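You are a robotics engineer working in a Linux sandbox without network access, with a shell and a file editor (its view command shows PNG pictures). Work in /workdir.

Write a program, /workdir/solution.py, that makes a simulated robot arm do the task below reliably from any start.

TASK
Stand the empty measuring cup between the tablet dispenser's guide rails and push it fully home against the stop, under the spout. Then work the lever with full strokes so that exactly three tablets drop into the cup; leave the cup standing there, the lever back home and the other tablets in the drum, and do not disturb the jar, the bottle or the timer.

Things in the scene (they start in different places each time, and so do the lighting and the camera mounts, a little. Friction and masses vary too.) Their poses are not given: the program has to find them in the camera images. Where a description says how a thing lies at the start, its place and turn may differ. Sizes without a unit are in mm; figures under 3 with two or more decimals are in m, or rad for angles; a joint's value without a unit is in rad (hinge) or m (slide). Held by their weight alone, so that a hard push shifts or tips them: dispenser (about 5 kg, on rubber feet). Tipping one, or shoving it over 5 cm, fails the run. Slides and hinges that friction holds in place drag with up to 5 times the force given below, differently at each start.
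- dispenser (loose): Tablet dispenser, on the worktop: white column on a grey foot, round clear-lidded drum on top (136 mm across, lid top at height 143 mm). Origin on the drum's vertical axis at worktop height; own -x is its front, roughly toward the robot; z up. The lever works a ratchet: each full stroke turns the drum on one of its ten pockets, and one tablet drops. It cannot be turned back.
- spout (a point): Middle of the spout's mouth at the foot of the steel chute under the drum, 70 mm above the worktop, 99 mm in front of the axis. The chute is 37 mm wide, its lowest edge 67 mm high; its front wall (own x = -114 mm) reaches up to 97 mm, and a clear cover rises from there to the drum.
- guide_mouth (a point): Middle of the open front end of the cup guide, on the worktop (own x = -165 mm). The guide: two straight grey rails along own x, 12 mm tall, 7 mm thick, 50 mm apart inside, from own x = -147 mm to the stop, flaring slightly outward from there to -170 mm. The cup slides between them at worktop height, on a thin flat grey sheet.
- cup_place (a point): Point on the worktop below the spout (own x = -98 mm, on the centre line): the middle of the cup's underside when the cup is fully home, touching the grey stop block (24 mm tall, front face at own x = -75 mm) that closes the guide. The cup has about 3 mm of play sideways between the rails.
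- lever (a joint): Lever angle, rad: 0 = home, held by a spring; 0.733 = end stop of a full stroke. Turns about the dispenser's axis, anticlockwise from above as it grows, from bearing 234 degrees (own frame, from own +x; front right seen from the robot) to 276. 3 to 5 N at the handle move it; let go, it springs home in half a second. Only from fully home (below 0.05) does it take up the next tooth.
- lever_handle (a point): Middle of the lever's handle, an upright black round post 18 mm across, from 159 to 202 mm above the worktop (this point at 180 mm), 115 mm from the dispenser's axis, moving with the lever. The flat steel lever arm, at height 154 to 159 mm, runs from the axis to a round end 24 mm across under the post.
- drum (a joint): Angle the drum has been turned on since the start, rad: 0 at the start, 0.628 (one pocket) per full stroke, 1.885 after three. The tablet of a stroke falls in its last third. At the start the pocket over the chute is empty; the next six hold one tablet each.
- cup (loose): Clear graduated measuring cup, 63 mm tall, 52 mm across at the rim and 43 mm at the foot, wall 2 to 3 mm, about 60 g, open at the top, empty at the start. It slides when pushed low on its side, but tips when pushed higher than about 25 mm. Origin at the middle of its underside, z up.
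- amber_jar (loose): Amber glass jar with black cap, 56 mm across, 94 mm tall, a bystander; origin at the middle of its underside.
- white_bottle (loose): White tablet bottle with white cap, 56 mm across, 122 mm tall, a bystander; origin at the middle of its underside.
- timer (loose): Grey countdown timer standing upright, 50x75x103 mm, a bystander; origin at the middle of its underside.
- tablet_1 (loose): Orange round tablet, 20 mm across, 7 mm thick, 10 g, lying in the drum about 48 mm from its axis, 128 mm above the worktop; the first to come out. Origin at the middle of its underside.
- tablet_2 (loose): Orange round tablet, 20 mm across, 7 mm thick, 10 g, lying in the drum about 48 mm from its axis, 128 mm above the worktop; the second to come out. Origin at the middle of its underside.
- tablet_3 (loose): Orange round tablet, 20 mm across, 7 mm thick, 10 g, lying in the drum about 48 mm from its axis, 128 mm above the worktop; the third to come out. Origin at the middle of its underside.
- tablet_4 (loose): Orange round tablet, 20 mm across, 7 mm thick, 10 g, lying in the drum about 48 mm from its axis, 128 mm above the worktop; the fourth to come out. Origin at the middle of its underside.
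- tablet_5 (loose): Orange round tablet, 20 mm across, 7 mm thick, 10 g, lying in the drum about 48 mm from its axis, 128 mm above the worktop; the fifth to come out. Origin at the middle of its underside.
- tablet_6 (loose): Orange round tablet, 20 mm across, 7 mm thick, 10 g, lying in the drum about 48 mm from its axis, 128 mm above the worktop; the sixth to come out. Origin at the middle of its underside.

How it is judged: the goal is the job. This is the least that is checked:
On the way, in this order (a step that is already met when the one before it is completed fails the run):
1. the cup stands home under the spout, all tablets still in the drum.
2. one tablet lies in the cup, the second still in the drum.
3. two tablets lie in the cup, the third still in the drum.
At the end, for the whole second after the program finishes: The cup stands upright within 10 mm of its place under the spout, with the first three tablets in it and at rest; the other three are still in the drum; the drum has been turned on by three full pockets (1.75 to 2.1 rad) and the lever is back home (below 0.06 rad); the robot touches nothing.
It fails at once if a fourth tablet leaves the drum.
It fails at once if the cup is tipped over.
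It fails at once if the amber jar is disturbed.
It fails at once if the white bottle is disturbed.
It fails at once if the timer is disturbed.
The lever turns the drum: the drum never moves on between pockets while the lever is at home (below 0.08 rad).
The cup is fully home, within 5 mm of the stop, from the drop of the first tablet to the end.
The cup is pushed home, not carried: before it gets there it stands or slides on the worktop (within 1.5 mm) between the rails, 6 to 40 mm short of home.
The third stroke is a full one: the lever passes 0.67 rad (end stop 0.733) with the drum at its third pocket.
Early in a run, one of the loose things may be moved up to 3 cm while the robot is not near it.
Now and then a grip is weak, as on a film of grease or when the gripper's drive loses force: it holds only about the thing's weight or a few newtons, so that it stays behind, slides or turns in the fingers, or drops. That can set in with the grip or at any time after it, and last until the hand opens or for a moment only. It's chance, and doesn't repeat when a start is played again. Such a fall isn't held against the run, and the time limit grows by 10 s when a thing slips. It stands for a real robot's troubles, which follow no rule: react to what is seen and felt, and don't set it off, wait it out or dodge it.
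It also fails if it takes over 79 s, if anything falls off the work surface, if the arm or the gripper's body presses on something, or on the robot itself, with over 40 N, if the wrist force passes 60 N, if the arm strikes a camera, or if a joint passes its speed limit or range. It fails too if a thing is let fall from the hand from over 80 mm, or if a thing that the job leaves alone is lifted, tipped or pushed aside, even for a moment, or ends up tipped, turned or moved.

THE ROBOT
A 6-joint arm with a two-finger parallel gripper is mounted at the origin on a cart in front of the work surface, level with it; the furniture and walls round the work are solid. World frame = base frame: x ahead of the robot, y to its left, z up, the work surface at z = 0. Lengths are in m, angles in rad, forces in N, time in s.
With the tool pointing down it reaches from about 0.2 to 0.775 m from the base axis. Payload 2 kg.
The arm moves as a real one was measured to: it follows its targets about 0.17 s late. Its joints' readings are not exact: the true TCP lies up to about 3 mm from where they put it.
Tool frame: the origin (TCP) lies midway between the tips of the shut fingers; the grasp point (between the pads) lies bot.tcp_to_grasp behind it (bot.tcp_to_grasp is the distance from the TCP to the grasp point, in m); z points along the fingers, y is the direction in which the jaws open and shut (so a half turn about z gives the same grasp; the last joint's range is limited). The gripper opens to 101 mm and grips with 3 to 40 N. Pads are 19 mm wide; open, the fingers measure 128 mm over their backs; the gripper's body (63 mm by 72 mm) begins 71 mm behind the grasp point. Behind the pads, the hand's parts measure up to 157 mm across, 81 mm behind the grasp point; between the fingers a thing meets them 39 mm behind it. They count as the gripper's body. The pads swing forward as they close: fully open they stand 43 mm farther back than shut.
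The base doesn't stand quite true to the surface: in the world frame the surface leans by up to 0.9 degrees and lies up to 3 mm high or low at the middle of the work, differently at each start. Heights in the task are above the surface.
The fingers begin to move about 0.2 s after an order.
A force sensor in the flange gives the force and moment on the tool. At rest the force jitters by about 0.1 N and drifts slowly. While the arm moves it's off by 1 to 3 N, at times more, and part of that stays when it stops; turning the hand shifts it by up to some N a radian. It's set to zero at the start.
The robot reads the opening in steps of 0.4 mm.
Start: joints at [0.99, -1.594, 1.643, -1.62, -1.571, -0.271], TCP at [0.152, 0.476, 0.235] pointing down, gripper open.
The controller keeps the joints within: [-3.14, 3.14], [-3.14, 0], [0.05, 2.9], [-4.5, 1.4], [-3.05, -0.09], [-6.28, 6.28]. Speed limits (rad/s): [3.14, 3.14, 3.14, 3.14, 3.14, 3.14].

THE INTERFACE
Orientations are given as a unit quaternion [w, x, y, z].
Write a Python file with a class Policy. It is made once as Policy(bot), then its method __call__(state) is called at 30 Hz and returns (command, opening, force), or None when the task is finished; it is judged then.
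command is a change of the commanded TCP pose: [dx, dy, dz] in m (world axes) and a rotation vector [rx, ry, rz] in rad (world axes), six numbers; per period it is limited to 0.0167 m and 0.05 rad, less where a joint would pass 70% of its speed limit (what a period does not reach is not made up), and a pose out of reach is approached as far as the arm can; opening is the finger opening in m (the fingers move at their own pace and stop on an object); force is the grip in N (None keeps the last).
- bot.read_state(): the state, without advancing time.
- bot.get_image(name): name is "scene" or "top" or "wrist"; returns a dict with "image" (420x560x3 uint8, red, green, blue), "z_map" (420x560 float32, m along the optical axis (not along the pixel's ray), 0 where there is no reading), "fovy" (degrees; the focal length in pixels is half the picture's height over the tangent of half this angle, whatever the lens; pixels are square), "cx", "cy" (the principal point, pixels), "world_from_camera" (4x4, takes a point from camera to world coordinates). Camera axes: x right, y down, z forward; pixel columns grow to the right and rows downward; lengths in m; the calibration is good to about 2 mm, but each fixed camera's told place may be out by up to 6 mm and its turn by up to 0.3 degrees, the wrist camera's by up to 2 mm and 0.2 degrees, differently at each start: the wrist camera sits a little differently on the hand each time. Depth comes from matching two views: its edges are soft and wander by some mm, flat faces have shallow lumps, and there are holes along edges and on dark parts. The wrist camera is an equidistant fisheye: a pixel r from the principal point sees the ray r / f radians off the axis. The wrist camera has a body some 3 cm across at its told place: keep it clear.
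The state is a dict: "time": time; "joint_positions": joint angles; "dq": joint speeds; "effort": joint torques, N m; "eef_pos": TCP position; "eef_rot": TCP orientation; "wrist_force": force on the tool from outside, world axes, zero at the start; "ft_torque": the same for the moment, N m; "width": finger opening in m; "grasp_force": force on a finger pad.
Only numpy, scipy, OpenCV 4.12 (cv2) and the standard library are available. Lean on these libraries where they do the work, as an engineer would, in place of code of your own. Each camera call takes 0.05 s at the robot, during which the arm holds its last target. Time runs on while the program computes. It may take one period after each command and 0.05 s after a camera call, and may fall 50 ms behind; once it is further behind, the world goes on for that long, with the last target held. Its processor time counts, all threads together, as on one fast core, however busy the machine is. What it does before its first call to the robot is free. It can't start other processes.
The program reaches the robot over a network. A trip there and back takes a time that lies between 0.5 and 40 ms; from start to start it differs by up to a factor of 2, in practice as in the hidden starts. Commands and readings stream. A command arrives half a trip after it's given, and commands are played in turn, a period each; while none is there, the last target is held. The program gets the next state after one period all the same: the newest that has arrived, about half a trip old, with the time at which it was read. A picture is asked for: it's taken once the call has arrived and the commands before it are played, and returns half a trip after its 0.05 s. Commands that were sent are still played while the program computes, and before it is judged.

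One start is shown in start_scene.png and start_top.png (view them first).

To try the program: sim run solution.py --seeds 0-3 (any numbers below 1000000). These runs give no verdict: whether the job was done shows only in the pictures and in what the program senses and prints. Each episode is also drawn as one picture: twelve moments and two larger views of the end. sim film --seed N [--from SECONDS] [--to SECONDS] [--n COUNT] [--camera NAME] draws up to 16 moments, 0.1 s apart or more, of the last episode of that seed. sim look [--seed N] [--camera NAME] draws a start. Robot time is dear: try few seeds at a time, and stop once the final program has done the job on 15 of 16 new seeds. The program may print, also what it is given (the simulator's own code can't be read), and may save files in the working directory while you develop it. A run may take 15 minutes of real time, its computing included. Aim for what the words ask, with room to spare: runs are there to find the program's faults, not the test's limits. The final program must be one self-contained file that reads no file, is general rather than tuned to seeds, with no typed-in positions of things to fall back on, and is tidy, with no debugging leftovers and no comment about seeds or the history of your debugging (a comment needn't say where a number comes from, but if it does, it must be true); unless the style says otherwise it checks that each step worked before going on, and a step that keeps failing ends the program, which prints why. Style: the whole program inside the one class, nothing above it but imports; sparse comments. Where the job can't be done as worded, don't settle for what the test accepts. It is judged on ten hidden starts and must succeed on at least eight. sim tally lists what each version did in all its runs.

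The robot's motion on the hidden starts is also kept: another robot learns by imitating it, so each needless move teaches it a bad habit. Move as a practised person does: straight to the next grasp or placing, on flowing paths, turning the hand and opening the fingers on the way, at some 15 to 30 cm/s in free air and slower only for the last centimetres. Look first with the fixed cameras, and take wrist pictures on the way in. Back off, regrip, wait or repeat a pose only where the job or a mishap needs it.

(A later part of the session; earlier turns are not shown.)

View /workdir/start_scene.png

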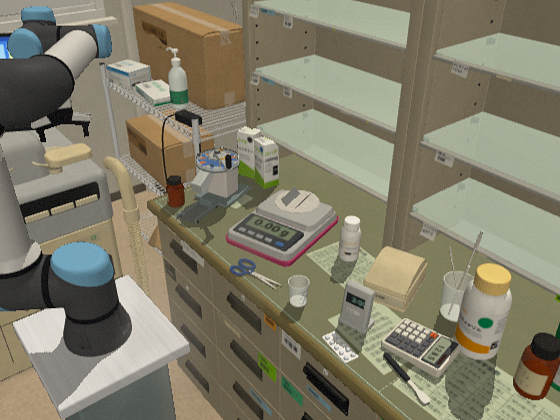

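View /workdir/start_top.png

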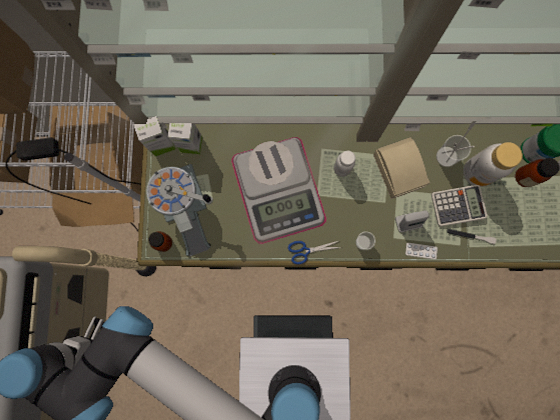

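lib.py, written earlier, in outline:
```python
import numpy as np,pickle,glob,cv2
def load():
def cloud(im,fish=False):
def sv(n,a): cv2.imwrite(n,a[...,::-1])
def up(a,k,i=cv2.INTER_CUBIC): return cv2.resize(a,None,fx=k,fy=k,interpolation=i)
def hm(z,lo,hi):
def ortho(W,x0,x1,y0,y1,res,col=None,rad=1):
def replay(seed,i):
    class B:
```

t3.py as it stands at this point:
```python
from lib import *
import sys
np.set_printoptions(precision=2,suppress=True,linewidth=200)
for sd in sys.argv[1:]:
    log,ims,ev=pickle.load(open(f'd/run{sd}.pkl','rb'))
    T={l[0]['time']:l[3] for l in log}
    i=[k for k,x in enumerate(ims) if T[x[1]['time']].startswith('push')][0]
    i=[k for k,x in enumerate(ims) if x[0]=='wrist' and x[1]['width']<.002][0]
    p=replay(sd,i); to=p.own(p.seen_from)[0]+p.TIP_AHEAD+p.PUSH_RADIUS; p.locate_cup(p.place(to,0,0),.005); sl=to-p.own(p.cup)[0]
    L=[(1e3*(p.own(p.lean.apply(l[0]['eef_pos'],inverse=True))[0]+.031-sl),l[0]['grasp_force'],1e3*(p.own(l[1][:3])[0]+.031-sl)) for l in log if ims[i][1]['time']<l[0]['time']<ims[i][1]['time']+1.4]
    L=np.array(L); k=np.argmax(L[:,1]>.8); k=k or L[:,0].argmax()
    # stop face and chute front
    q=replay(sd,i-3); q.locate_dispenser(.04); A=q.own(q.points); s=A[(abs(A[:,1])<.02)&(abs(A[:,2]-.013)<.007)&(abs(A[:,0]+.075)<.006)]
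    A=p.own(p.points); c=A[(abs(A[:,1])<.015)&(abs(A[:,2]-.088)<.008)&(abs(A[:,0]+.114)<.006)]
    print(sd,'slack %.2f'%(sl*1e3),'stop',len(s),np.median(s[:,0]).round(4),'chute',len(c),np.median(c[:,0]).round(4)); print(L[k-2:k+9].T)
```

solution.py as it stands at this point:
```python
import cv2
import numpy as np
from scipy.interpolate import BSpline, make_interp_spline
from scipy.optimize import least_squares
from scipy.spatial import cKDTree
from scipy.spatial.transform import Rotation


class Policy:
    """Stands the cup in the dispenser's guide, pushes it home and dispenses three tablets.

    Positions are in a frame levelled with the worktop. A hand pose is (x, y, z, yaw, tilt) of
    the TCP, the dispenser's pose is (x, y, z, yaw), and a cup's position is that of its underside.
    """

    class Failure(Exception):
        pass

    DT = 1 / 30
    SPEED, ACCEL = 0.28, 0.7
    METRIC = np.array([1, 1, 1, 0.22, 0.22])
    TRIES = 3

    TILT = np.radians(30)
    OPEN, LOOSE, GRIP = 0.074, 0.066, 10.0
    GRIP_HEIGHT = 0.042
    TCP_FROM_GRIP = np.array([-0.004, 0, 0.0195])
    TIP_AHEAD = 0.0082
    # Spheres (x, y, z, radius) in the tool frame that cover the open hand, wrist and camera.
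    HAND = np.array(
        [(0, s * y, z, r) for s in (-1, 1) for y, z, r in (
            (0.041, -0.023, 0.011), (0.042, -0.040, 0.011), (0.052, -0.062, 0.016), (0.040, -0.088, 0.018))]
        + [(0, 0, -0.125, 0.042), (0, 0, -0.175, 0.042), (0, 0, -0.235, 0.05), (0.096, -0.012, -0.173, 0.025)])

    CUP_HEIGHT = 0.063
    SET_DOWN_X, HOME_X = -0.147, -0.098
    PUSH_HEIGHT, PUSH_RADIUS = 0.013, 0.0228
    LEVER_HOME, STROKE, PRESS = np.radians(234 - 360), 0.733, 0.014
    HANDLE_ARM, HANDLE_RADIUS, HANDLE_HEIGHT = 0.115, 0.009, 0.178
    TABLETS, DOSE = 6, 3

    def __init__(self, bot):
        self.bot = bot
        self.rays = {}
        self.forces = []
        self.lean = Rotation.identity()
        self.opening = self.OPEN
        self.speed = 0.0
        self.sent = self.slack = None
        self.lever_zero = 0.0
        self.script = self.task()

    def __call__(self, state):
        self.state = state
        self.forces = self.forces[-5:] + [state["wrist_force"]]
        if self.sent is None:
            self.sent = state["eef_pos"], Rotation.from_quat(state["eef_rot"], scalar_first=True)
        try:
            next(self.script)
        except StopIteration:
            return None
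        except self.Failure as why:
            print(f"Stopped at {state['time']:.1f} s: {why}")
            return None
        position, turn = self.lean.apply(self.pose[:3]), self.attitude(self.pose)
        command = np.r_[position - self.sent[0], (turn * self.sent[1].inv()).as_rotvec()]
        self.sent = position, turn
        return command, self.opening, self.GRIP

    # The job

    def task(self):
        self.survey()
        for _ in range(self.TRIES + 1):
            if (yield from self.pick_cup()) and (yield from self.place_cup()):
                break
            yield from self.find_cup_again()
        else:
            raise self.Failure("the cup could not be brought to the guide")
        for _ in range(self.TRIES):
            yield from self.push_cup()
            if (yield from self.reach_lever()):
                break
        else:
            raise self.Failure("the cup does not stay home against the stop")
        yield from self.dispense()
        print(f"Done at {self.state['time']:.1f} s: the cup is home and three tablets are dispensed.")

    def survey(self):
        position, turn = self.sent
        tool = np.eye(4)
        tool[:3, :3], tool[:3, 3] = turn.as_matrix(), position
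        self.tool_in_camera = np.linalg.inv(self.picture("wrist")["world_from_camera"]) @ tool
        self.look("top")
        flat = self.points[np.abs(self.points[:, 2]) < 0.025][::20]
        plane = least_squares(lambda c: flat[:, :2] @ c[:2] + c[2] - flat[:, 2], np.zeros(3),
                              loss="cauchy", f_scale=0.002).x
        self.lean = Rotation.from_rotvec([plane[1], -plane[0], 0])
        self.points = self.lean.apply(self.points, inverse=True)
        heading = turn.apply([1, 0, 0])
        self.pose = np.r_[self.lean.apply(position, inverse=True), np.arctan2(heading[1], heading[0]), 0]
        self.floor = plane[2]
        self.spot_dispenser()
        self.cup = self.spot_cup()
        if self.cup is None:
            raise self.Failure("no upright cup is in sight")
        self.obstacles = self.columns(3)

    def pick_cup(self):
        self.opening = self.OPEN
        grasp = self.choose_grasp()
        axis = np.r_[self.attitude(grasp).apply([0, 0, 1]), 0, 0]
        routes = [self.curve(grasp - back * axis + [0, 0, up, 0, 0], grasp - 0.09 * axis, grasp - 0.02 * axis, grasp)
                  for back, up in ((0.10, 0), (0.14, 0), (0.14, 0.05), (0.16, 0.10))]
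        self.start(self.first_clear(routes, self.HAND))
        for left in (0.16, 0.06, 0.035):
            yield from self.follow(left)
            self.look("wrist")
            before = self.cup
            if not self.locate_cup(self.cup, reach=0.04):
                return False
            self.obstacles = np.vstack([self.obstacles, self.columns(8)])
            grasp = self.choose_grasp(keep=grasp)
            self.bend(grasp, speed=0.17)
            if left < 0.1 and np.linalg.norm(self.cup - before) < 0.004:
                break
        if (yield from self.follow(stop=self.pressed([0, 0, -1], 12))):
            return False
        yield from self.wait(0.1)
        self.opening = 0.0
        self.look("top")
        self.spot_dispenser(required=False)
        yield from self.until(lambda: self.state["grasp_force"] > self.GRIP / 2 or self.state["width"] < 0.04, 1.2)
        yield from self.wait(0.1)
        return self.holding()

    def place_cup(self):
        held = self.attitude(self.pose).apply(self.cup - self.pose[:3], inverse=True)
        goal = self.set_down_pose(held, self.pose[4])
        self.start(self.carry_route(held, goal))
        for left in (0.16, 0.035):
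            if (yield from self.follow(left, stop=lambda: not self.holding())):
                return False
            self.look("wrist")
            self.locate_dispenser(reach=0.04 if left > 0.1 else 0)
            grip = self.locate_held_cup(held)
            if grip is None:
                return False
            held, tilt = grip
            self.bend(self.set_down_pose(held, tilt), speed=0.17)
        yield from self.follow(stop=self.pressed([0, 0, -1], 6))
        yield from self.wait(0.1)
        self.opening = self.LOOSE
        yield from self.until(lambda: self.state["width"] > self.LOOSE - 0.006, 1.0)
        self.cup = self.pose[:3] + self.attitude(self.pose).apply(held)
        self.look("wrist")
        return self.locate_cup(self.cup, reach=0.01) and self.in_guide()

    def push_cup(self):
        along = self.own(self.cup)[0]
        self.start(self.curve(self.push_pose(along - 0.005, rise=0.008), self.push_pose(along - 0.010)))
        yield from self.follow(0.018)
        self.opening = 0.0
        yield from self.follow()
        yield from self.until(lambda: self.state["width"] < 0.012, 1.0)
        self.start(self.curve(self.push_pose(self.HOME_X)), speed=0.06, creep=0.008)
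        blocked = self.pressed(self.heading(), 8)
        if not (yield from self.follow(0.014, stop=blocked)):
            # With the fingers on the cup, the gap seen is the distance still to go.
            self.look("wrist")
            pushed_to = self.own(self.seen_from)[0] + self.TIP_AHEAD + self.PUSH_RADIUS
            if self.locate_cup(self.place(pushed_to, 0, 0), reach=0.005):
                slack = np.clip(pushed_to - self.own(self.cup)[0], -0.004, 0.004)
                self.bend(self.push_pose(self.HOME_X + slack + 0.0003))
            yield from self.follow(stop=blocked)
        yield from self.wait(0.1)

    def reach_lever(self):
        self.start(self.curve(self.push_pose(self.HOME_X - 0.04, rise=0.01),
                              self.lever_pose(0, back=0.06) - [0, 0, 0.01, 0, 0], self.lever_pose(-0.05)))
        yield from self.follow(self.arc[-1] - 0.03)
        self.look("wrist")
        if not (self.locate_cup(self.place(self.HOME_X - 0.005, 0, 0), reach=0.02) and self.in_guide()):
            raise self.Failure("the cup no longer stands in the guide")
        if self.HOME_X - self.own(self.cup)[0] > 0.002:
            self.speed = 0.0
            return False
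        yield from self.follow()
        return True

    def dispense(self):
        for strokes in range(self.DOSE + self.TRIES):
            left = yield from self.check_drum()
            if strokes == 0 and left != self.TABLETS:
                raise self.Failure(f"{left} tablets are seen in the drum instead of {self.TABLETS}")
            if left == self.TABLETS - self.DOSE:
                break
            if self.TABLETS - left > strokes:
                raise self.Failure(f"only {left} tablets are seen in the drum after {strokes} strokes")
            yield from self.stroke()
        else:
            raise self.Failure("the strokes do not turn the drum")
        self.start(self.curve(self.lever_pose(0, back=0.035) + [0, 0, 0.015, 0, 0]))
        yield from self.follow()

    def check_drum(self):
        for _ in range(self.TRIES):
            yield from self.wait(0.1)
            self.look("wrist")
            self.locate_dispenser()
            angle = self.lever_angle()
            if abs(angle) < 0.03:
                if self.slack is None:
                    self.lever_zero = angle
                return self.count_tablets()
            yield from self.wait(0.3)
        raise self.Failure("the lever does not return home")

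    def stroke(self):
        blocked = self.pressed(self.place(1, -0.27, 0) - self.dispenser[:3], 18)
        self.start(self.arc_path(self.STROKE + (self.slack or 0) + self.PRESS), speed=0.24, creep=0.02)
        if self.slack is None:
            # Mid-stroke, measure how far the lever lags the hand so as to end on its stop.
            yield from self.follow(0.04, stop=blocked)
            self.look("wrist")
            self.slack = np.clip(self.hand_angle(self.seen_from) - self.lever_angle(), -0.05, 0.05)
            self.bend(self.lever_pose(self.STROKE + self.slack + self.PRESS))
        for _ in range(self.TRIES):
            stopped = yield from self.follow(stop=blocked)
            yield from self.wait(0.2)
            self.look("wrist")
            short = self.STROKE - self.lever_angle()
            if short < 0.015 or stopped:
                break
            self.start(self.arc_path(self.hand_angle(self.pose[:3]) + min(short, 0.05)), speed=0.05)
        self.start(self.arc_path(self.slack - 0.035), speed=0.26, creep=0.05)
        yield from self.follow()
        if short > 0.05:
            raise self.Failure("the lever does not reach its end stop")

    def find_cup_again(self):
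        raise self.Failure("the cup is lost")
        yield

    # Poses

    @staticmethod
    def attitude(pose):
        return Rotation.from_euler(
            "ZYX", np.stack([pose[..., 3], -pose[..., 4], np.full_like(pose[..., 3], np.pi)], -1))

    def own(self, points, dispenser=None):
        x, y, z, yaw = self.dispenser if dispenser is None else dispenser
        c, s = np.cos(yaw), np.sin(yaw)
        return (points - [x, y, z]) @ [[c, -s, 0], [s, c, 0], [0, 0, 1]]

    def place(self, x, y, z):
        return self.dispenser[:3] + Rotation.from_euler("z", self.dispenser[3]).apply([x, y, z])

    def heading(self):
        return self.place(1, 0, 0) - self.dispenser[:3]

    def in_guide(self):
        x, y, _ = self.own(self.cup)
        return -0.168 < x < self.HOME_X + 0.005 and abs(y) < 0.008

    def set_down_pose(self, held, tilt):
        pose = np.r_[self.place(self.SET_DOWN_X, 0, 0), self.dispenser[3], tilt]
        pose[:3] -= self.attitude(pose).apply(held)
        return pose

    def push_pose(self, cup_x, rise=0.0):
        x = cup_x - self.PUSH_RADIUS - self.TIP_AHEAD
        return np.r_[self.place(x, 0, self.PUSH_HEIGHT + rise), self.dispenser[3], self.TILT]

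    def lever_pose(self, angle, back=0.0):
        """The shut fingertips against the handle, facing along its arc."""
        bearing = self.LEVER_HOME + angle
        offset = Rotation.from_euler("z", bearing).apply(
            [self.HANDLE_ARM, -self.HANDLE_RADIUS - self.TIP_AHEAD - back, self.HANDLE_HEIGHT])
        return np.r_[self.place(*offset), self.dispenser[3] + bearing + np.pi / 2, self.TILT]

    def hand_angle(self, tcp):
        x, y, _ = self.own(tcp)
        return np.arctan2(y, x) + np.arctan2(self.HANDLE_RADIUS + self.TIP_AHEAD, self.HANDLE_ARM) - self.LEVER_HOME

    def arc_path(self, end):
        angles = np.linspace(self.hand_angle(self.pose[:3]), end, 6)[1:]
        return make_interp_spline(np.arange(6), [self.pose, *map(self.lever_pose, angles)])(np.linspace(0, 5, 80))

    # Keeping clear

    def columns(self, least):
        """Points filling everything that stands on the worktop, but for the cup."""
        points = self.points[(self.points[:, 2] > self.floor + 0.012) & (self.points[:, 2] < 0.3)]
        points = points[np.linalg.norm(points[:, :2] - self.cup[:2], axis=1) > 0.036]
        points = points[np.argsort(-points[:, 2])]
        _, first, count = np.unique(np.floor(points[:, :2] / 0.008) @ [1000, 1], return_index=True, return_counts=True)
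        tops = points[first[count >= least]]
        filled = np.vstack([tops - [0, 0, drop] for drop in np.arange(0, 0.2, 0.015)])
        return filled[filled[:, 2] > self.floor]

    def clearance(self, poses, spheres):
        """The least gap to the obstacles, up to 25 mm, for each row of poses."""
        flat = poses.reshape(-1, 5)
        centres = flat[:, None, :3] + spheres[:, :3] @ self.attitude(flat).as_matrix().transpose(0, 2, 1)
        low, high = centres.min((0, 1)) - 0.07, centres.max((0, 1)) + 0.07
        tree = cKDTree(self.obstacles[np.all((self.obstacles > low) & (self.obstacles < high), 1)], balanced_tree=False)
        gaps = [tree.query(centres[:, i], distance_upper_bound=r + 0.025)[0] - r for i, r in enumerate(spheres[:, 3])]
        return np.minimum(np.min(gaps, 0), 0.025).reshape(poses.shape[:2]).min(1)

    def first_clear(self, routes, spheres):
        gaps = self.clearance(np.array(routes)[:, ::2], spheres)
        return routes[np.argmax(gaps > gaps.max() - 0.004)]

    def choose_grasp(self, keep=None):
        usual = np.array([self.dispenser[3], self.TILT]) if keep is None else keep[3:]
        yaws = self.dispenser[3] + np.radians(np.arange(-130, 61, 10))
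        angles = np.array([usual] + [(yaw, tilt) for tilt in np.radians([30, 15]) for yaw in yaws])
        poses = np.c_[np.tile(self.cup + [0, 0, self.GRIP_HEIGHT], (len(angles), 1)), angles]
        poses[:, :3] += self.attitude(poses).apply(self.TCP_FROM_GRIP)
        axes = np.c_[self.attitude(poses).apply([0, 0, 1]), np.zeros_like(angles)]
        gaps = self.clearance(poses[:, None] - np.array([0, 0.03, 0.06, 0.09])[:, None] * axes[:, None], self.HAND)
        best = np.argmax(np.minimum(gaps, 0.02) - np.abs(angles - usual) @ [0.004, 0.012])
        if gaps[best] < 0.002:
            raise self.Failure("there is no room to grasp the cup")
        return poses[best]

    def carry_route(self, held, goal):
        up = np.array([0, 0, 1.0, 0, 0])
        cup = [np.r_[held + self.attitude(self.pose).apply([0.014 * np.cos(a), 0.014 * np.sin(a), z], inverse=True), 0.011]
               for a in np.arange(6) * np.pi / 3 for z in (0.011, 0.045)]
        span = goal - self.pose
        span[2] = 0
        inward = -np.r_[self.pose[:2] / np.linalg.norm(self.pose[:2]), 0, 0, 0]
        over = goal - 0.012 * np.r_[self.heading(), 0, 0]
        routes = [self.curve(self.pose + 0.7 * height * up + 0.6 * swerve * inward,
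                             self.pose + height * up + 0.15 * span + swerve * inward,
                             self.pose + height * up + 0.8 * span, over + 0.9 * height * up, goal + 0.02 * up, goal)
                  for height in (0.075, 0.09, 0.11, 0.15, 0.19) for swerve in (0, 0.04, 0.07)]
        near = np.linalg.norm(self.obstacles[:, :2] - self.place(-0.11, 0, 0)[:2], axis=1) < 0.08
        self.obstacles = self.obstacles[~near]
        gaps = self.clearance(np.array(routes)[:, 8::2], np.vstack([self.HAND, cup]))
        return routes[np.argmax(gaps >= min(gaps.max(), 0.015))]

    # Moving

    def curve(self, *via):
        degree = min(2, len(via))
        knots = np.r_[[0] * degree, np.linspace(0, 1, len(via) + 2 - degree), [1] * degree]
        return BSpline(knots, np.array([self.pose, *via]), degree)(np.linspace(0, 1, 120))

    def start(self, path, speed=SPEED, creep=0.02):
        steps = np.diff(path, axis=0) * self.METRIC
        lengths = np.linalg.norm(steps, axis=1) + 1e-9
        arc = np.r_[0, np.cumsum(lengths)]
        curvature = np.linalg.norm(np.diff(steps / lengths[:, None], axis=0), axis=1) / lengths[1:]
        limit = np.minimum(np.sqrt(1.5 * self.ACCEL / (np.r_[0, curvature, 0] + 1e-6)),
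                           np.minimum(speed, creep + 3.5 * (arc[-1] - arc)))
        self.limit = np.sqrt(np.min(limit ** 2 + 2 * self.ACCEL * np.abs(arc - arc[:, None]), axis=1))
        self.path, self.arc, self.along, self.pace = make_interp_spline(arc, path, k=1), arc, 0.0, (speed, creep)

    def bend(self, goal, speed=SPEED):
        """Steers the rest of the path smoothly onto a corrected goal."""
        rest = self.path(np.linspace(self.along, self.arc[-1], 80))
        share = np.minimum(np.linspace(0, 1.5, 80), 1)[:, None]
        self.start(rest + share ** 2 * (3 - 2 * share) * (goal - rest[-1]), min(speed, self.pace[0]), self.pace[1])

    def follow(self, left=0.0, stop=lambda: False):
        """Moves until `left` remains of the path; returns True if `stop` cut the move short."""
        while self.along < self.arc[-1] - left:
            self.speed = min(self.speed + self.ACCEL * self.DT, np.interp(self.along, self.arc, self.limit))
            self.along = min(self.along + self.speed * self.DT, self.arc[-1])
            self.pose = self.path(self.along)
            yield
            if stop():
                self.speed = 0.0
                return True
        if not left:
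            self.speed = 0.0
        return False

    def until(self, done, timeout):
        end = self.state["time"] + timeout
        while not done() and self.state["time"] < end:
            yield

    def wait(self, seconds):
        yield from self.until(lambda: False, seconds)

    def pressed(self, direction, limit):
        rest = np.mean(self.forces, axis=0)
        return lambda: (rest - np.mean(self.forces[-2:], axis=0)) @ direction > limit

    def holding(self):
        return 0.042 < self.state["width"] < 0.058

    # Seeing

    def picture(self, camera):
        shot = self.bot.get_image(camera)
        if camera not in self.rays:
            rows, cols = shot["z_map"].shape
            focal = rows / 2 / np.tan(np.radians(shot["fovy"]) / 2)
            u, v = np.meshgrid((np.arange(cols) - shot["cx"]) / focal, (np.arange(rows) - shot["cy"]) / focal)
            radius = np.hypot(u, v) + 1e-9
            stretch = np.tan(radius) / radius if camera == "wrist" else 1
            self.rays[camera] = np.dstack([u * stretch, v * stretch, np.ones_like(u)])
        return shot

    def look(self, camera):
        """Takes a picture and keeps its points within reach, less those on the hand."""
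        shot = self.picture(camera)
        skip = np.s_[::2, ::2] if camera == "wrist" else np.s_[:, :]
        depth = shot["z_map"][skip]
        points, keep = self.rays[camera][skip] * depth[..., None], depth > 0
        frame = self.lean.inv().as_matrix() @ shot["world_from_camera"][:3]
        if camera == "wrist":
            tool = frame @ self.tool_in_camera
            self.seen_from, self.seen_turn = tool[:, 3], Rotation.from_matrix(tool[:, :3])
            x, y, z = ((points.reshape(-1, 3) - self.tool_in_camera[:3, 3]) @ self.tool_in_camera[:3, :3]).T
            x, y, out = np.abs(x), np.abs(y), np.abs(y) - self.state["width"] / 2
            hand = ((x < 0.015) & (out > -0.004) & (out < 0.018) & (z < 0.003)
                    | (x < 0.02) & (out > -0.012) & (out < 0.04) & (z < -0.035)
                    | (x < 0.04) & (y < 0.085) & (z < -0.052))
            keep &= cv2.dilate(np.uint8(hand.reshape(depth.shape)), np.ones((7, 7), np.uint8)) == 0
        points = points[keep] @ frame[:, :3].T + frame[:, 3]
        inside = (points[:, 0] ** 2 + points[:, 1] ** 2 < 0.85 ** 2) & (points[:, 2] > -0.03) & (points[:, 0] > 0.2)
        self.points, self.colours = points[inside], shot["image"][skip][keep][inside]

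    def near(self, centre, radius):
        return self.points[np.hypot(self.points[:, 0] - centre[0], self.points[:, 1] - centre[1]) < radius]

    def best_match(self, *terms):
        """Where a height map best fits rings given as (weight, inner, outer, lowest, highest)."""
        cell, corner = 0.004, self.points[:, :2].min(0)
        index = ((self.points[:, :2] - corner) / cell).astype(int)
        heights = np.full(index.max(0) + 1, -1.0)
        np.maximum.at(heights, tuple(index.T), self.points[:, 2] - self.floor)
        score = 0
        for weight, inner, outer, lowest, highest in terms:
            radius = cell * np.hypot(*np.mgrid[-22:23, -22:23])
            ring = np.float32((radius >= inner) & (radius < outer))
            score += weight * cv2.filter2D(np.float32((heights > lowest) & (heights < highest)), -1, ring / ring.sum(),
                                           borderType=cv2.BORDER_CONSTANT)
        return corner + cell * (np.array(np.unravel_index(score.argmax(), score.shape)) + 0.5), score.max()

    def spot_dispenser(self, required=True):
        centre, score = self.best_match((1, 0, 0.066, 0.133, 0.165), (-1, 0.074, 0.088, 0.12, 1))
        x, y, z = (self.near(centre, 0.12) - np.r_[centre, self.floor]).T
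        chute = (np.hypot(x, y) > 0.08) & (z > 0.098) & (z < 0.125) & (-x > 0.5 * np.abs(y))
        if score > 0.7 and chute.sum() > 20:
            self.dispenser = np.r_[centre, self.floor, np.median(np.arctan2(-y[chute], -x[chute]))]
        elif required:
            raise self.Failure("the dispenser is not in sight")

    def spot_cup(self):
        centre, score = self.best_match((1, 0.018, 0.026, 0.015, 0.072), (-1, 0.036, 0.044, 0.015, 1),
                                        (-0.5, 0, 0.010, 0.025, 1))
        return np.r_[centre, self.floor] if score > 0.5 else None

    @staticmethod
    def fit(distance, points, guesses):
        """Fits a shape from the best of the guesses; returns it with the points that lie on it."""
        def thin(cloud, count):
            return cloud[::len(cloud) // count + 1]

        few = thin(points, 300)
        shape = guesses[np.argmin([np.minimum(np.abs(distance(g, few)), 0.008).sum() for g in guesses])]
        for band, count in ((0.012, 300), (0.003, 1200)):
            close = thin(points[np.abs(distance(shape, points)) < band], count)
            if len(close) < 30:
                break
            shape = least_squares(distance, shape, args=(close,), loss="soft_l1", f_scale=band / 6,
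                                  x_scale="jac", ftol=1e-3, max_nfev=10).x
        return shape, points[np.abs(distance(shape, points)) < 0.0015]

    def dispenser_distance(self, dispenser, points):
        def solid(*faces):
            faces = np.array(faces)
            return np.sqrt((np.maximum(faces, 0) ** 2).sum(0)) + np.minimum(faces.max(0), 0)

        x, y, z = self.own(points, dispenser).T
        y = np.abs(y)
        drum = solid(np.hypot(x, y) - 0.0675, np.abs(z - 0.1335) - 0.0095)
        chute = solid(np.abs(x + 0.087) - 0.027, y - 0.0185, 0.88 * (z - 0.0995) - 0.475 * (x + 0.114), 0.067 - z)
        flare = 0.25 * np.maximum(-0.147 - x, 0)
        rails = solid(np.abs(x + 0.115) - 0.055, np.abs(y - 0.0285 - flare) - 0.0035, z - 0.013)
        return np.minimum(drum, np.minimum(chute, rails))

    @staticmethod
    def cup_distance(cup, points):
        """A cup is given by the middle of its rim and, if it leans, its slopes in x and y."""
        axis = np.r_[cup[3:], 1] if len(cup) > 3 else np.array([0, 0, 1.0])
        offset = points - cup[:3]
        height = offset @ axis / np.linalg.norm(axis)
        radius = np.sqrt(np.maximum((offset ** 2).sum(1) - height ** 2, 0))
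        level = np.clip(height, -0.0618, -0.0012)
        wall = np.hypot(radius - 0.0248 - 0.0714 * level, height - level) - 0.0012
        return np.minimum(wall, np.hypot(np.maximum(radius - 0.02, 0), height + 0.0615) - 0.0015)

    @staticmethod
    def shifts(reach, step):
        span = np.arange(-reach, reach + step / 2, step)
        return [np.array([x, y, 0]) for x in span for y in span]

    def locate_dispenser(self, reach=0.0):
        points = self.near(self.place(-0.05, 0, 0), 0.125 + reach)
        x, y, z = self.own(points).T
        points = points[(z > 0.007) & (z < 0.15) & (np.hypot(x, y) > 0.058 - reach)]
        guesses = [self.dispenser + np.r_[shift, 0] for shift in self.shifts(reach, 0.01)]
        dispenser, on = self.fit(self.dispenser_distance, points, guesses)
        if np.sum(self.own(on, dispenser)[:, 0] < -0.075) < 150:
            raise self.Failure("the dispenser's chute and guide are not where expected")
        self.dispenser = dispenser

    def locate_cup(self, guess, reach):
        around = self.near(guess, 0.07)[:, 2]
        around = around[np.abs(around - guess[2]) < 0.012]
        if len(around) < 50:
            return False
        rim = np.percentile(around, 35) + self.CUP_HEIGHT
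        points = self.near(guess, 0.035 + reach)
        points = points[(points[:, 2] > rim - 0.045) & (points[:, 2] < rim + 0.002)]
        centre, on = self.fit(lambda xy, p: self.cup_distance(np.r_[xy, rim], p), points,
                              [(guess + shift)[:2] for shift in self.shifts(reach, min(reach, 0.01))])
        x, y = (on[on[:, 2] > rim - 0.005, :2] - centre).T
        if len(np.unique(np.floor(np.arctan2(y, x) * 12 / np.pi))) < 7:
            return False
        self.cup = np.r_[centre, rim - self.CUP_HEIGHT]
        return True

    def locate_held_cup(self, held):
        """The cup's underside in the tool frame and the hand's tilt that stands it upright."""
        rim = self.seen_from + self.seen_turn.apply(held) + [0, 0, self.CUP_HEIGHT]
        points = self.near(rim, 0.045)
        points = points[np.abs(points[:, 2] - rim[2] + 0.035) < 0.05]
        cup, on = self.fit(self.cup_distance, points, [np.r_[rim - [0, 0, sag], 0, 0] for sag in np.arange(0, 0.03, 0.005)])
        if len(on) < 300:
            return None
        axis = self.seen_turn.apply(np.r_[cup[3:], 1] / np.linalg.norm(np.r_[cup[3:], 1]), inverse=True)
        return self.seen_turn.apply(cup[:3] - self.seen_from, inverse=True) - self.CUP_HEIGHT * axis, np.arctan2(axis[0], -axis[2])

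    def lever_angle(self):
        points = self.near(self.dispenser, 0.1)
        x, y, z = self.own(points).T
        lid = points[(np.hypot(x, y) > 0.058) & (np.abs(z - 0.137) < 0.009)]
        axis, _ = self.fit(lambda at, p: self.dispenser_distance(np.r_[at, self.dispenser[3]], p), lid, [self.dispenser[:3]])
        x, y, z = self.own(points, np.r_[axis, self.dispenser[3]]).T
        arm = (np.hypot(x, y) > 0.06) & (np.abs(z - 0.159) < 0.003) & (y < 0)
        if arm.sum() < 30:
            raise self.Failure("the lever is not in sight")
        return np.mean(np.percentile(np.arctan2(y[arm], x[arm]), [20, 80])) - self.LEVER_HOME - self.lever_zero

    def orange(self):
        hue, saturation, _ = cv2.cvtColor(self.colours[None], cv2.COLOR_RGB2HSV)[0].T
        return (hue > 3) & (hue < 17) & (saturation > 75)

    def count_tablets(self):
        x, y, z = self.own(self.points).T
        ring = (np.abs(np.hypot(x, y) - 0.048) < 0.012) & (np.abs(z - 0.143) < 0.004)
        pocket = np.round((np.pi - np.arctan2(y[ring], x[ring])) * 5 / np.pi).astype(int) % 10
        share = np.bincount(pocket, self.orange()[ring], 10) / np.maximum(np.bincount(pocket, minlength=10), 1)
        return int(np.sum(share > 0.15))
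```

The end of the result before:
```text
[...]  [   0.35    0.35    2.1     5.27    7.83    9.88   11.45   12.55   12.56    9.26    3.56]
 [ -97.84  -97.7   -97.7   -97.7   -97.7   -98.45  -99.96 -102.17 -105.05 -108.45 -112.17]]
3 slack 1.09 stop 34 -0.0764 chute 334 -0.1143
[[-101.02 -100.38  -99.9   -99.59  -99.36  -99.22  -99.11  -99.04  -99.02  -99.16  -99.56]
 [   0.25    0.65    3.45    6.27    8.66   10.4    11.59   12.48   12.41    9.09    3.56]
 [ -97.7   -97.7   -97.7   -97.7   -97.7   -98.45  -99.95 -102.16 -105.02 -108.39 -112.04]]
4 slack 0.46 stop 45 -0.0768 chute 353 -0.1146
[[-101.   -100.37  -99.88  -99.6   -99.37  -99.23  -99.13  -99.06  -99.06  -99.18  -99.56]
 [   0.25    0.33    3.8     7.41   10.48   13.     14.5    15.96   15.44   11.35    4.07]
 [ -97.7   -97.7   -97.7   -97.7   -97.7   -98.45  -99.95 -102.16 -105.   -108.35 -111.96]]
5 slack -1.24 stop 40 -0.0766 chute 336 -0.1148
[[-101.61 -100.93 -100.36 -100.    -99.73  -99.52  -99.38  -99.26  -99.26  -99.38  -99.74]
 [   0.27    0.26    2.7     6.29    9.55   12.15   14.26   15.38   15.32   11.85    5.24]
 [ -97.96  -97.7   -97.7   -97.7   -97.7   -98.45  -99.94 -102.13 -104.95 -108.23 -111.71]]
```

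```bash
cd /workdir; cat > t4.py <<'E'
from lib import *
import sys
rows=[]
for sd in sys.argv[1:]:
    log,ims,ev=pickle.load(open(f'd/run{sd}.pkl','rb')); n=len(ims); row=[]; out=[]
    for i in (n-8,n-6,n-5,n-4,n-3,n-2,n-1):
        p=replay(sd,i); im=ims[i][2]; T=im['world_from_camera']; c=p.lean.apply(p.place(-.099,0,.012)); d=(c-T[:3,3])@T[:3,:3]
        th=np.arccos(d[2]/np.linalg.norm(d)); f=210/np.tan(np.radians(im['fovy'])/2); uv=d[:2]/np.linalg.norm(d[:2])*th*f+[im['cx'],im['cy']]
        row.append(up(cv2.getRectSubPix(im['image'],(80,80),tuple(uv)),3))
        r=p.rays['wrist']; r=r/np.linalg.norm(r,axis=2,keepdims=True); m=np.linalg.norm(np.cross(r,d),axis=2)<.02
        c=im['image'][m].astype(float); out.append(int(np.sum((c[:,0]-c[:,2]>.1*c[:,0])&(c[:,0]-c[:,1]>.06*c[:,0])&(c[:,0]>60))))
    print(sd,out); rows.append(np.hstack(row))
sv('a.png',np.vstack(rows))
E
python3 t4.py 0 1 2 3 4 5
```

View /workdir/a.png

```text
0 [0, 0, 169, 70, 291, 241, 345]
1 [0, 87, 130, 83, 143, 213, 165]
2 [0, 126, 65, 198, 194, 269, 233]
3 [0, 113, 76, 122, 290, 163, 303]
4 [0, 118, 97, 119, 225, 119, 250]
5 [0, 148, 2, 203, 17, 223, 24]
```

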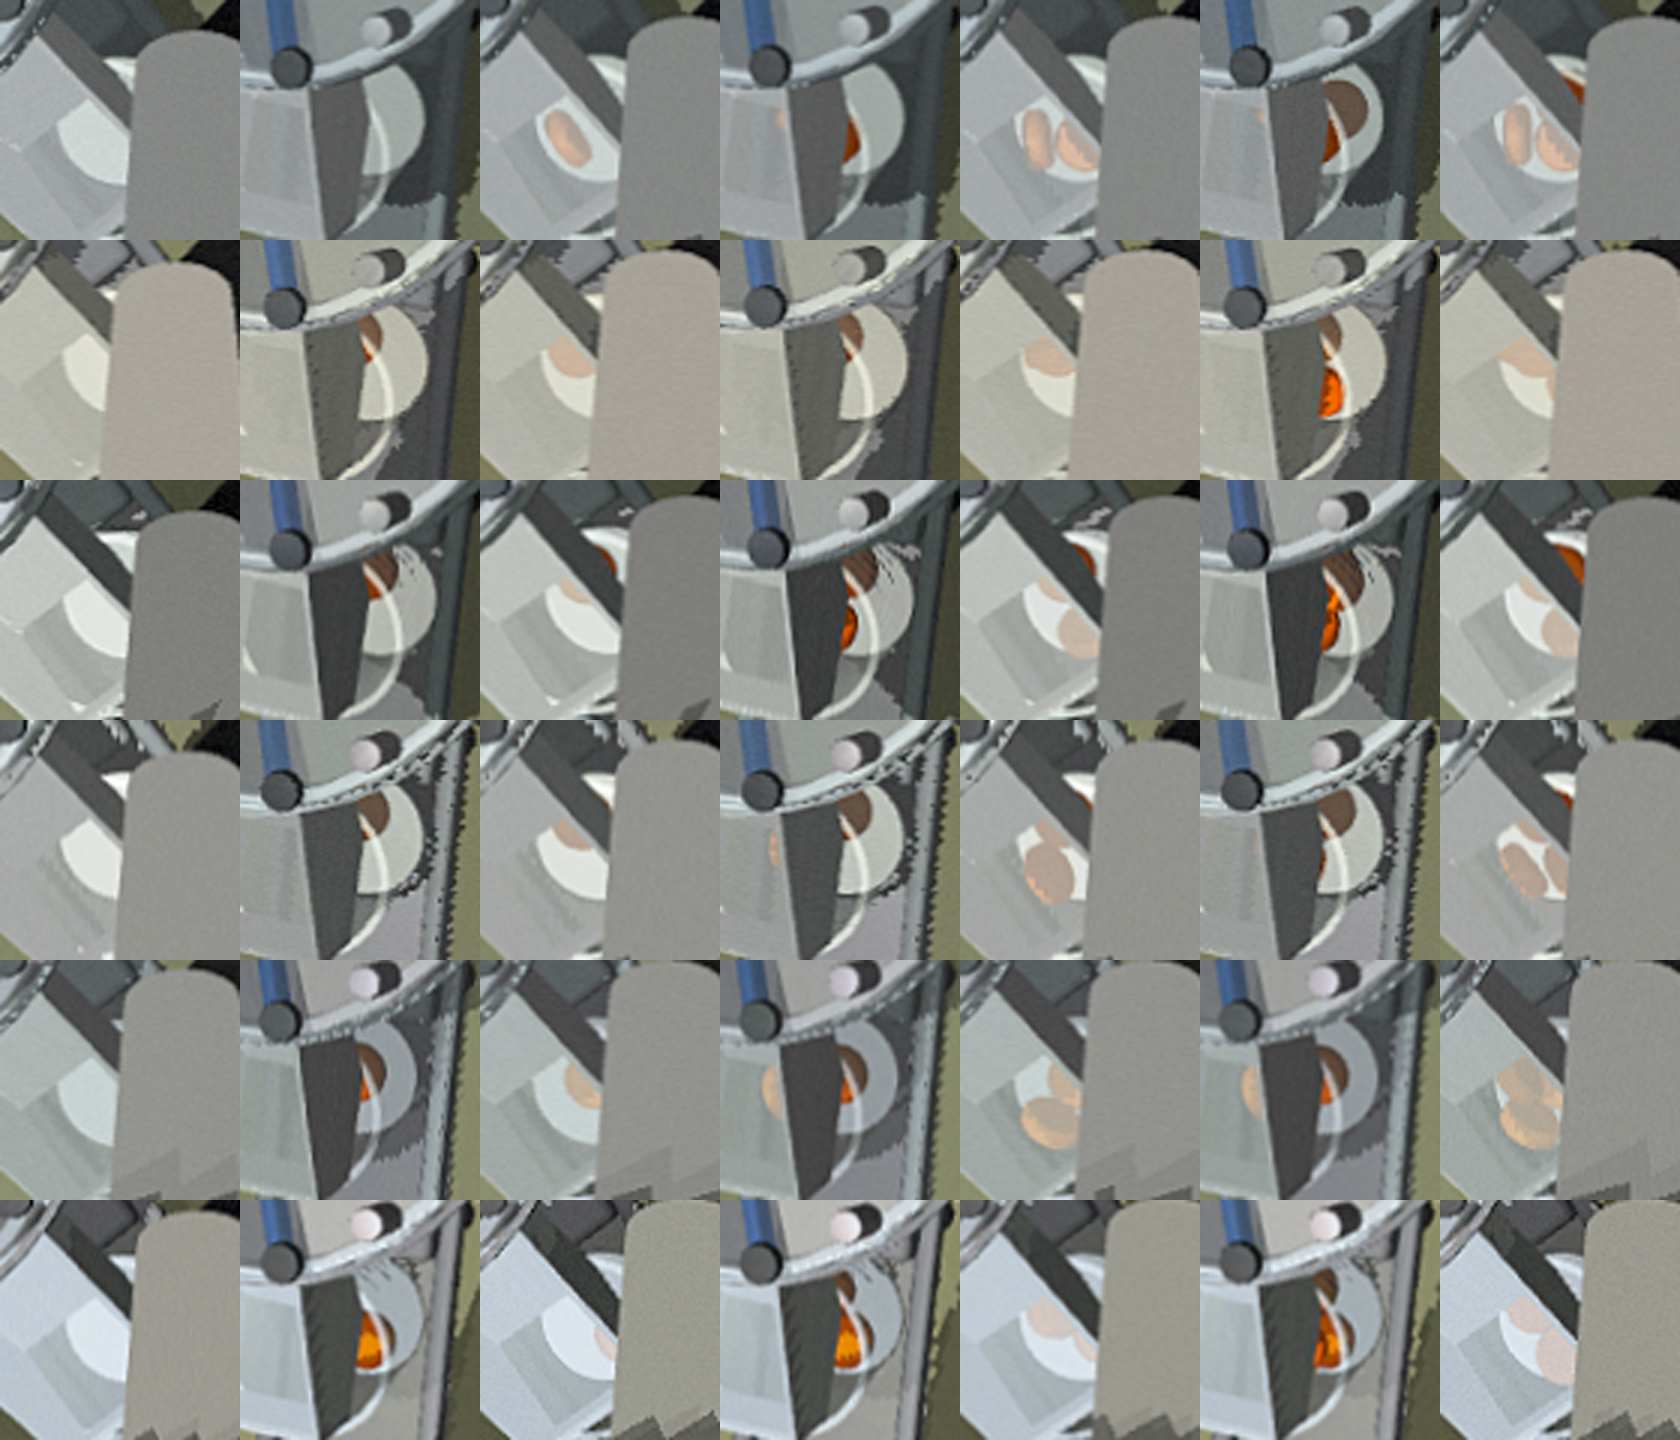

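```bash
cd /workdir; python3 - <<'E'
s=open('solution.py').read()
def rep(a,b,n=1):
    global s
    assert s.count(a)>=1,a
    s=s.replace(a,b)
def block(a,b,t):
    global s
    i=s.index(a); j=s.index(b,i); s=s[:i]+t+s[j:]
block('        for _ in range(self.TRIES + 1):','        for _ in range(self.TRIES):\n            yield from self.push','''        for _ in range(self.TRIES + 1):
            if (yield from self.pick_cup()) and (yield from self.place_cup()):
                break
            yield from self.find_cup_again()
            if self.in_guide():
                break
        else:
            raise self.Failure("the cup could not be brought to the guide")
''')
rep('''        self.cup = self.spot_cup()
        if self.cup is None:
''','''        if not self.spot_cup([0]):
''')
rep('''            grip = self.locate_held_cup(held)
            if grip is None:
                return False
            held, tilt = grip
''','''            held, tilt = self.locate_held_cup(held) or (held, tilt)
''')
rep('''        goal = self.set_down_pose(held, self.pose[4])
        self.start(self.carry_route(held, goal))
''','''        tilt = self.pose[4]
        self.start(self.carry_route(held, self.set_down_pose(held, tilt)))
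''')
rep('''        return self.seen_turn.apply(cup[:3] - self.seen_from, inverse=True) - self.CUP_HEIGHT * axis, np.arctan2(axis[0], -axis[2])
''','''        underside = self.seen_turn.apply(cup[:3] - self.seen_from, inverse=True) - self.CUP_HEIGHT * axis
        return underside, np.clip(np.arctan2(axis[0], -axis[2]), *np.radians([5, 45]))
''')
block('        self.start(self.curve(self.push_pose(self.HOME_X)), speed=0.06','    def reach_lever','''        short = self.HOME_X - 0.003
        self.start(self.curve(self.push_pose(short)), speed=0.07, creep=0.006)
        blocked = self.pressed(self.heading(), 8)
        if (yield from self.follow(0.012, stop=blocked)):
            return
        # With the fingers on the cup, the gap seen is the distance still to go.
        self.look("wrist")
        pushed_to = self.own(self.seen_from)[0] + self.TIP_AHEAD + self.PUSH_RADIUS
        if self.locate_cup(self.place(pushed_to, 0, 0), reach=0.005):
            short += np.clip(pushed_to - self.own(self.cup)[0], -0.004, 0.004)
            self.bend(self.push_pose(short))
        if (yield from self.follow(stop=blocked)):
            return
        touched = self.pressed(self.heading(), 4)
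        self.start(self.curve(self.push_pose(short + 0.005)), speed=0.004)
        yield from self.follow(stop=lambda: self.state["grasp_force"] > 0.9 or touched())

''')
rep('self.own(self.cup)[0] > 0.002:','self.own(self.cup)[0] > 0.003:')
block('    def dispense(self):','    def stroke','''    def dispense(self):
        left = yield from self.check_drum()
        if left != self.TABLETS:
            raise self.Failure(f"{left} tablets are seen in the drum instead of {self.TABLETS}")
        misses = 0
        while left > self.TABLETS - self.DOSE:
            yield from self.stroke(last=left == self.TABLETS - self.DOSE + 1)
            before, left = left, (yield from self.check_drum())
            if not 0 <= before - left <= 1:
                raise self.Failure(f"one stroke took the drum from {before} to {left} tablets")
            misses += left == before
            if misses == self.TRIES:
                raise self.Failure("the strokes do not turn the drum")
        if not self.orange_in_cup:
            raise self.Failure("three tablets left the drum, but none is seen in the cup")

    def check_drum(self):
        """Waits for the lever to be home, then counts the tablets in the drum."""
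        for _ in range(self.TRIES):
            yield from self.wait(0.1)
            self.look("wrist")
            if self.slack is None or abs(self.lever_angle()) > 0.015:
                self.locate_dispenser()
                angle = self.lever_angle()
                if abs(angle) > 0.03:
                    yield from self.wait(0.3)
                    continue
                self.dispenser[3] += angle
            self.check_cup_contents()
            return self.count_tablets()
        raise self.Failure("the lever does not return home")

''')
rep('def stroke(self):','def stroke(self, last):')
rep('''            short = self.STROKE - self.lever_angle()
''','''            self.check_cup_contents()
            short = self.STROKE - self.lever_angle()
''')
rep('self.arc_path(self.slack - 0.035)','self.arc_path(self.slack - (0.2 if last else 0.035))')
rep('        self.lever_zero = 0.0\n','        self.orange_in_cup = False\n'); rep(' - self.lever_zero','')
block('    def find_cup_again','    # Poses','''    def find_cup_again(self):
        self.opening = self.OPEN
        yield from self.until(lambda: self.state["width"] > self.LOOSE - 0.006, 1.0)
        rise = np.clip(0.15 - self.pose[2] + self.floor, 0.02, 0.1)
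        self.start(self.curve(self.pose - rise * self.tool_axis(self.pose)))
        yield from self.follow()
        yield from self.wait(0.3)
        levels = np.arange(0, 0.09, 0.015)
        self.look("wrist")
        if not (self.spot_cup(levels) and self.locate_cup(self.cup, reach=0.01)):
            # Draw the arm back out of the top camera's view.
            back = np.r_[0.3 * self.pose[:2] / np.linalg.norm(self.pose[:2]), 0.2, self.pose[3:]]
            self.start(self.curve(np.r_[self.pose[:2], back[2:]], back))
            yield from self.follow()
            yield from self.wait(0.2)
            self.look("top")
            if not self.spot_cup(levels):
                raise self.Failure("the cup is lost: it is not seen standing upright anywhere")

''')
rep('''    def own(self''','''    def tool_axis(self, pose):
        return np.concatenate([self.attitude(pose).apply([0, 0, 1]), np.zeros_like(pose[..., 3:])], -1)

    def own(self''')
rep('axis = np.r_[self.attitude(grasp).apply([0, 0, 1]), 0, 0]','axis = self.tool_axis(grasp)')
rep('axes = np.c_[self.attitude(poses).apply([0, 0, 1]), np.zeros_like(angles)]','axes = self.tool_axis(poses)')
block('    def spot_cup(self):','    @staticmethod\n    def fit','''    def spot_cup(self, levels):
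        """Looks for the cup's ring standing at any of these heights above the worktop."""
        matches = [(*self.best_match((1, 0.018, 0.026, z + 0.015, z + 0.072), (-1, 0.036, 0.044, z + 0.015, 1),
                                     (-0.5, 0, 0.010, z + 0.025, 1)), z) for z in levels]
        centre, score, level = max(matches, key=lambda match: match[1] - match[2])
        self.cup = np.r_[centre, self.floor + level]
        return score > 0.5

''')
rep('''        near = np.linalg.norm(self.obstacles[:, :2] - self.place(-0.11, 0, 0)[:2], axis=1) < 0.08
        self.obstacles = self.obstacles[~near]
        gaps = self.clearance(np.array(routes)[:, 8::2], np.vstack([self.HAND, cup]))
''','''        off_guide = np.linalg.norm(self.obstacles[:, :2] - self.place(-0.11, 0, 0)[:2], axis=1) > 0.08
        gaps = self.clearance(np.array(routes)[:, 8::2], np.vstack([self.HAND, cup]), self.obstacles[off_guide])
''')
rep('def clearance(self, poses, spheres):','def clearance(self, poses, spheres, obstacles):')
rep('cKDTree(self.obstacles[np.all((self.obstacles > low) & (self.obstacles < high), 1)]','cKDTree(obstacles[np.all((obstacles > low) & (obstacles < high), 1)]')
rep('[:, ::2], spheres)','[:, ::2], spheres, self.obstacles)')
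rep('* axes[:, None], self.HAND)','* axes[:, None], self.HAND, self.obstacles)')
rep('''        points = points[keep] @ frame''','''        self.eye = frame[:, 3]
        points = points[keep] @ frame''')
s=s[:s.index('    def orange(self)')]+'''    def count_tablets(self):
        x, y, z = self.own(self.points).T
        ring = (np.abs(np.hypot(x, y) - 0.048) < 0.012) & (np.abs(z - 0.143) < 0.004)
        hue, saturation, _ = cv2.cvtColor(self.colours[None, ring], cv2.COLOR_RGB2HSV)[0].T
        orange = (hue > 3) & (hue < 17) & (saturation > 75)
        pocket = np.round((np.pi - np.arctan2(y[ring], x[ring])) * 5 / np.pi).astype(int) % 10
        share = np.bincount(pocket, orange, 10) / np.maximum(np.bincount(pocket, minlength=10), 1)
        return int(np.sum(share > 0.15))

    def check_cup_contents(self):
        rays = self.points - self.eye
        miss = np.linalg.norm(np.cross(rays, self.cup + [0, 0, 0.012] - self.eye), axis=1) / np.linalg.norm(rays, axis=1)
        red, green, blue = self.colours[miss < 0.02].T
        self.orange_in_cup |= np.sum((red > 60) & (green < 0.94 * red) & (blue < 0.9 * red)) > 10
'''
open('solution.py','w').write(s)
E
cat > t5.py <<'E'
from lib import *
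import sys
np.set_printoptions(precision=2,suppress=True,linewidth=200)
for sd in sys.argv[1:]:
    log,ims,ev=pickle.load(open(f'd/run{sd}.pkl','rb')); n=len(ims); out=[]
    for i in (n-8,n-5,n-3,n-1):
        p=replay(sd,i); x,y,z=p.own(p.points).T
        ring = (np.abs(np.hypot(x, y) - 0.048) < 0.012) & (np.abs(z - 0.143) < 0.004)
        hue, sat, _ = cv2.cvtColor(p.colours[None, ring], cv2.COLOR_RGB2HSV)[0].T
        o = (hue > 3) & (hue < 17) & (sat > 75); k=np.round((np.pi - np.arctan2(y[ring], x[ring])) * 5 / np.pi).astype(int) % 10
        if i in(n-8,n-1): print(sd,np.bincount(k,o,10)/np.maximum(np.bincount(k,minlength=10),1),np.percentile(hue[o],[10,50,90]),np.percentile(sat[o],[10,50,90]))
    for i in (n-7,n-6,n-4,n-2):
        p=replay(sd,i); p.locate_dispenser(); r=p.locate_cup(p.place(-.1,0,0),.005); out.append((r,(p.own(p.cup)[:2]*1e3).round(1).tolist()))
    print('   cup',out)
E
python3 t5.py 0 1 2 3 4 5
```

```text
0 [0.   0.42 0.43 0.38 0.27 0.38 0.4  0.01 0.   0.  ] [12. 13. 14.] [122. 131. 140.]
0 [0.   0.41 0.43 0.42 0.03 0.   0.   0.   0.   0.  ] [12. 13. 14.] [122. 129. 139.]
   cup [(False, [-97.4, 0.0]), (True, [-98.1, 0.2]), (True, [-97.1, 1.8]), (True, [-98.6, -0.1])]
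1 [0.   0.44 0.43 0.4  0.25 0.45 0.41 0.01 0.   0.  ] [11. 12. 13.] [141. 149. 157.]
1 [0.   0.4  0.43 0.45 0.02 0.   0.   0.   0.   0.  ] [11. 12. 13.] [139. 150. 157.]
   cup [(True, [-95.8, -1.8]), (True, [-99.0, -0.3]), (True, [-99.3, -0.1]), (True, [-99.2, 0.4])]
2 [0.   0.43 0.42 0.39 0.25 0.4  0.39 0.01 0.   0.  ] [11. 12. 13.] [127.6 138.  145. ]
2 [0.   0.4  0.43 0.45 0.01 0.   0.   0.   0.   0.  ] [11. 12. 13.] [116.3 138.  145. ]
   cup [(True, [-95.3, -2.8]), (True, [-96.2, -3.1]), (True, [-97.0, -1.3]), (True, [-99.7, -1.4])]
3 [0.   0.43 0.42 0.38 0.27 0.38 0.39 0.01 0.   0.  ] [12. 13. 14.] [119. 128. 136.]
3 [0.   0.41 0.42 0.43 0.01 0.   0.   0.   0.   0.  ] [12. 13. 14.] [119. 128. 135.]
   cup [(True, [-95.6, -1.4]), (True, [-99.5, 1.2]), (True, [-99.6, 1.4]), (True, [-99.0, 1.1])]
4 [0.   0.45 0.4  0.35 0.25 0.38 0.4  0.03 0.   0.  ] [11. 12. 13.] [141. 152. 161.]
4 [0.   0.38 0.42 0.45 0.   0.   0.   0.   0.   0.  ] [11. 12. 13.] [131. 151. 159.]
   cup [(True, [-95.0, 1.9]), (False, [-97.4, 2.2]), (True, [-99.2, 3.2]), (True, [-98.4, 1.1])]
5 [0.01 0.43 0.4  0.37 0.27 0.38 0.38 0.02 0.   0.  ] [11. 12. 13.] [133. 144. 152.]
5 [0.   0.4  0.43 0.46 0.   0.   0.   0.   0.   0.  ] [11. 12. 12.] [123. 145. 151.]
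   cup [(True, [-95.4, -1.0]), (True, [-99.0, 0.2]), (True, [-97.7, 0.2]), (True, [-99.2, 0.2])]
```

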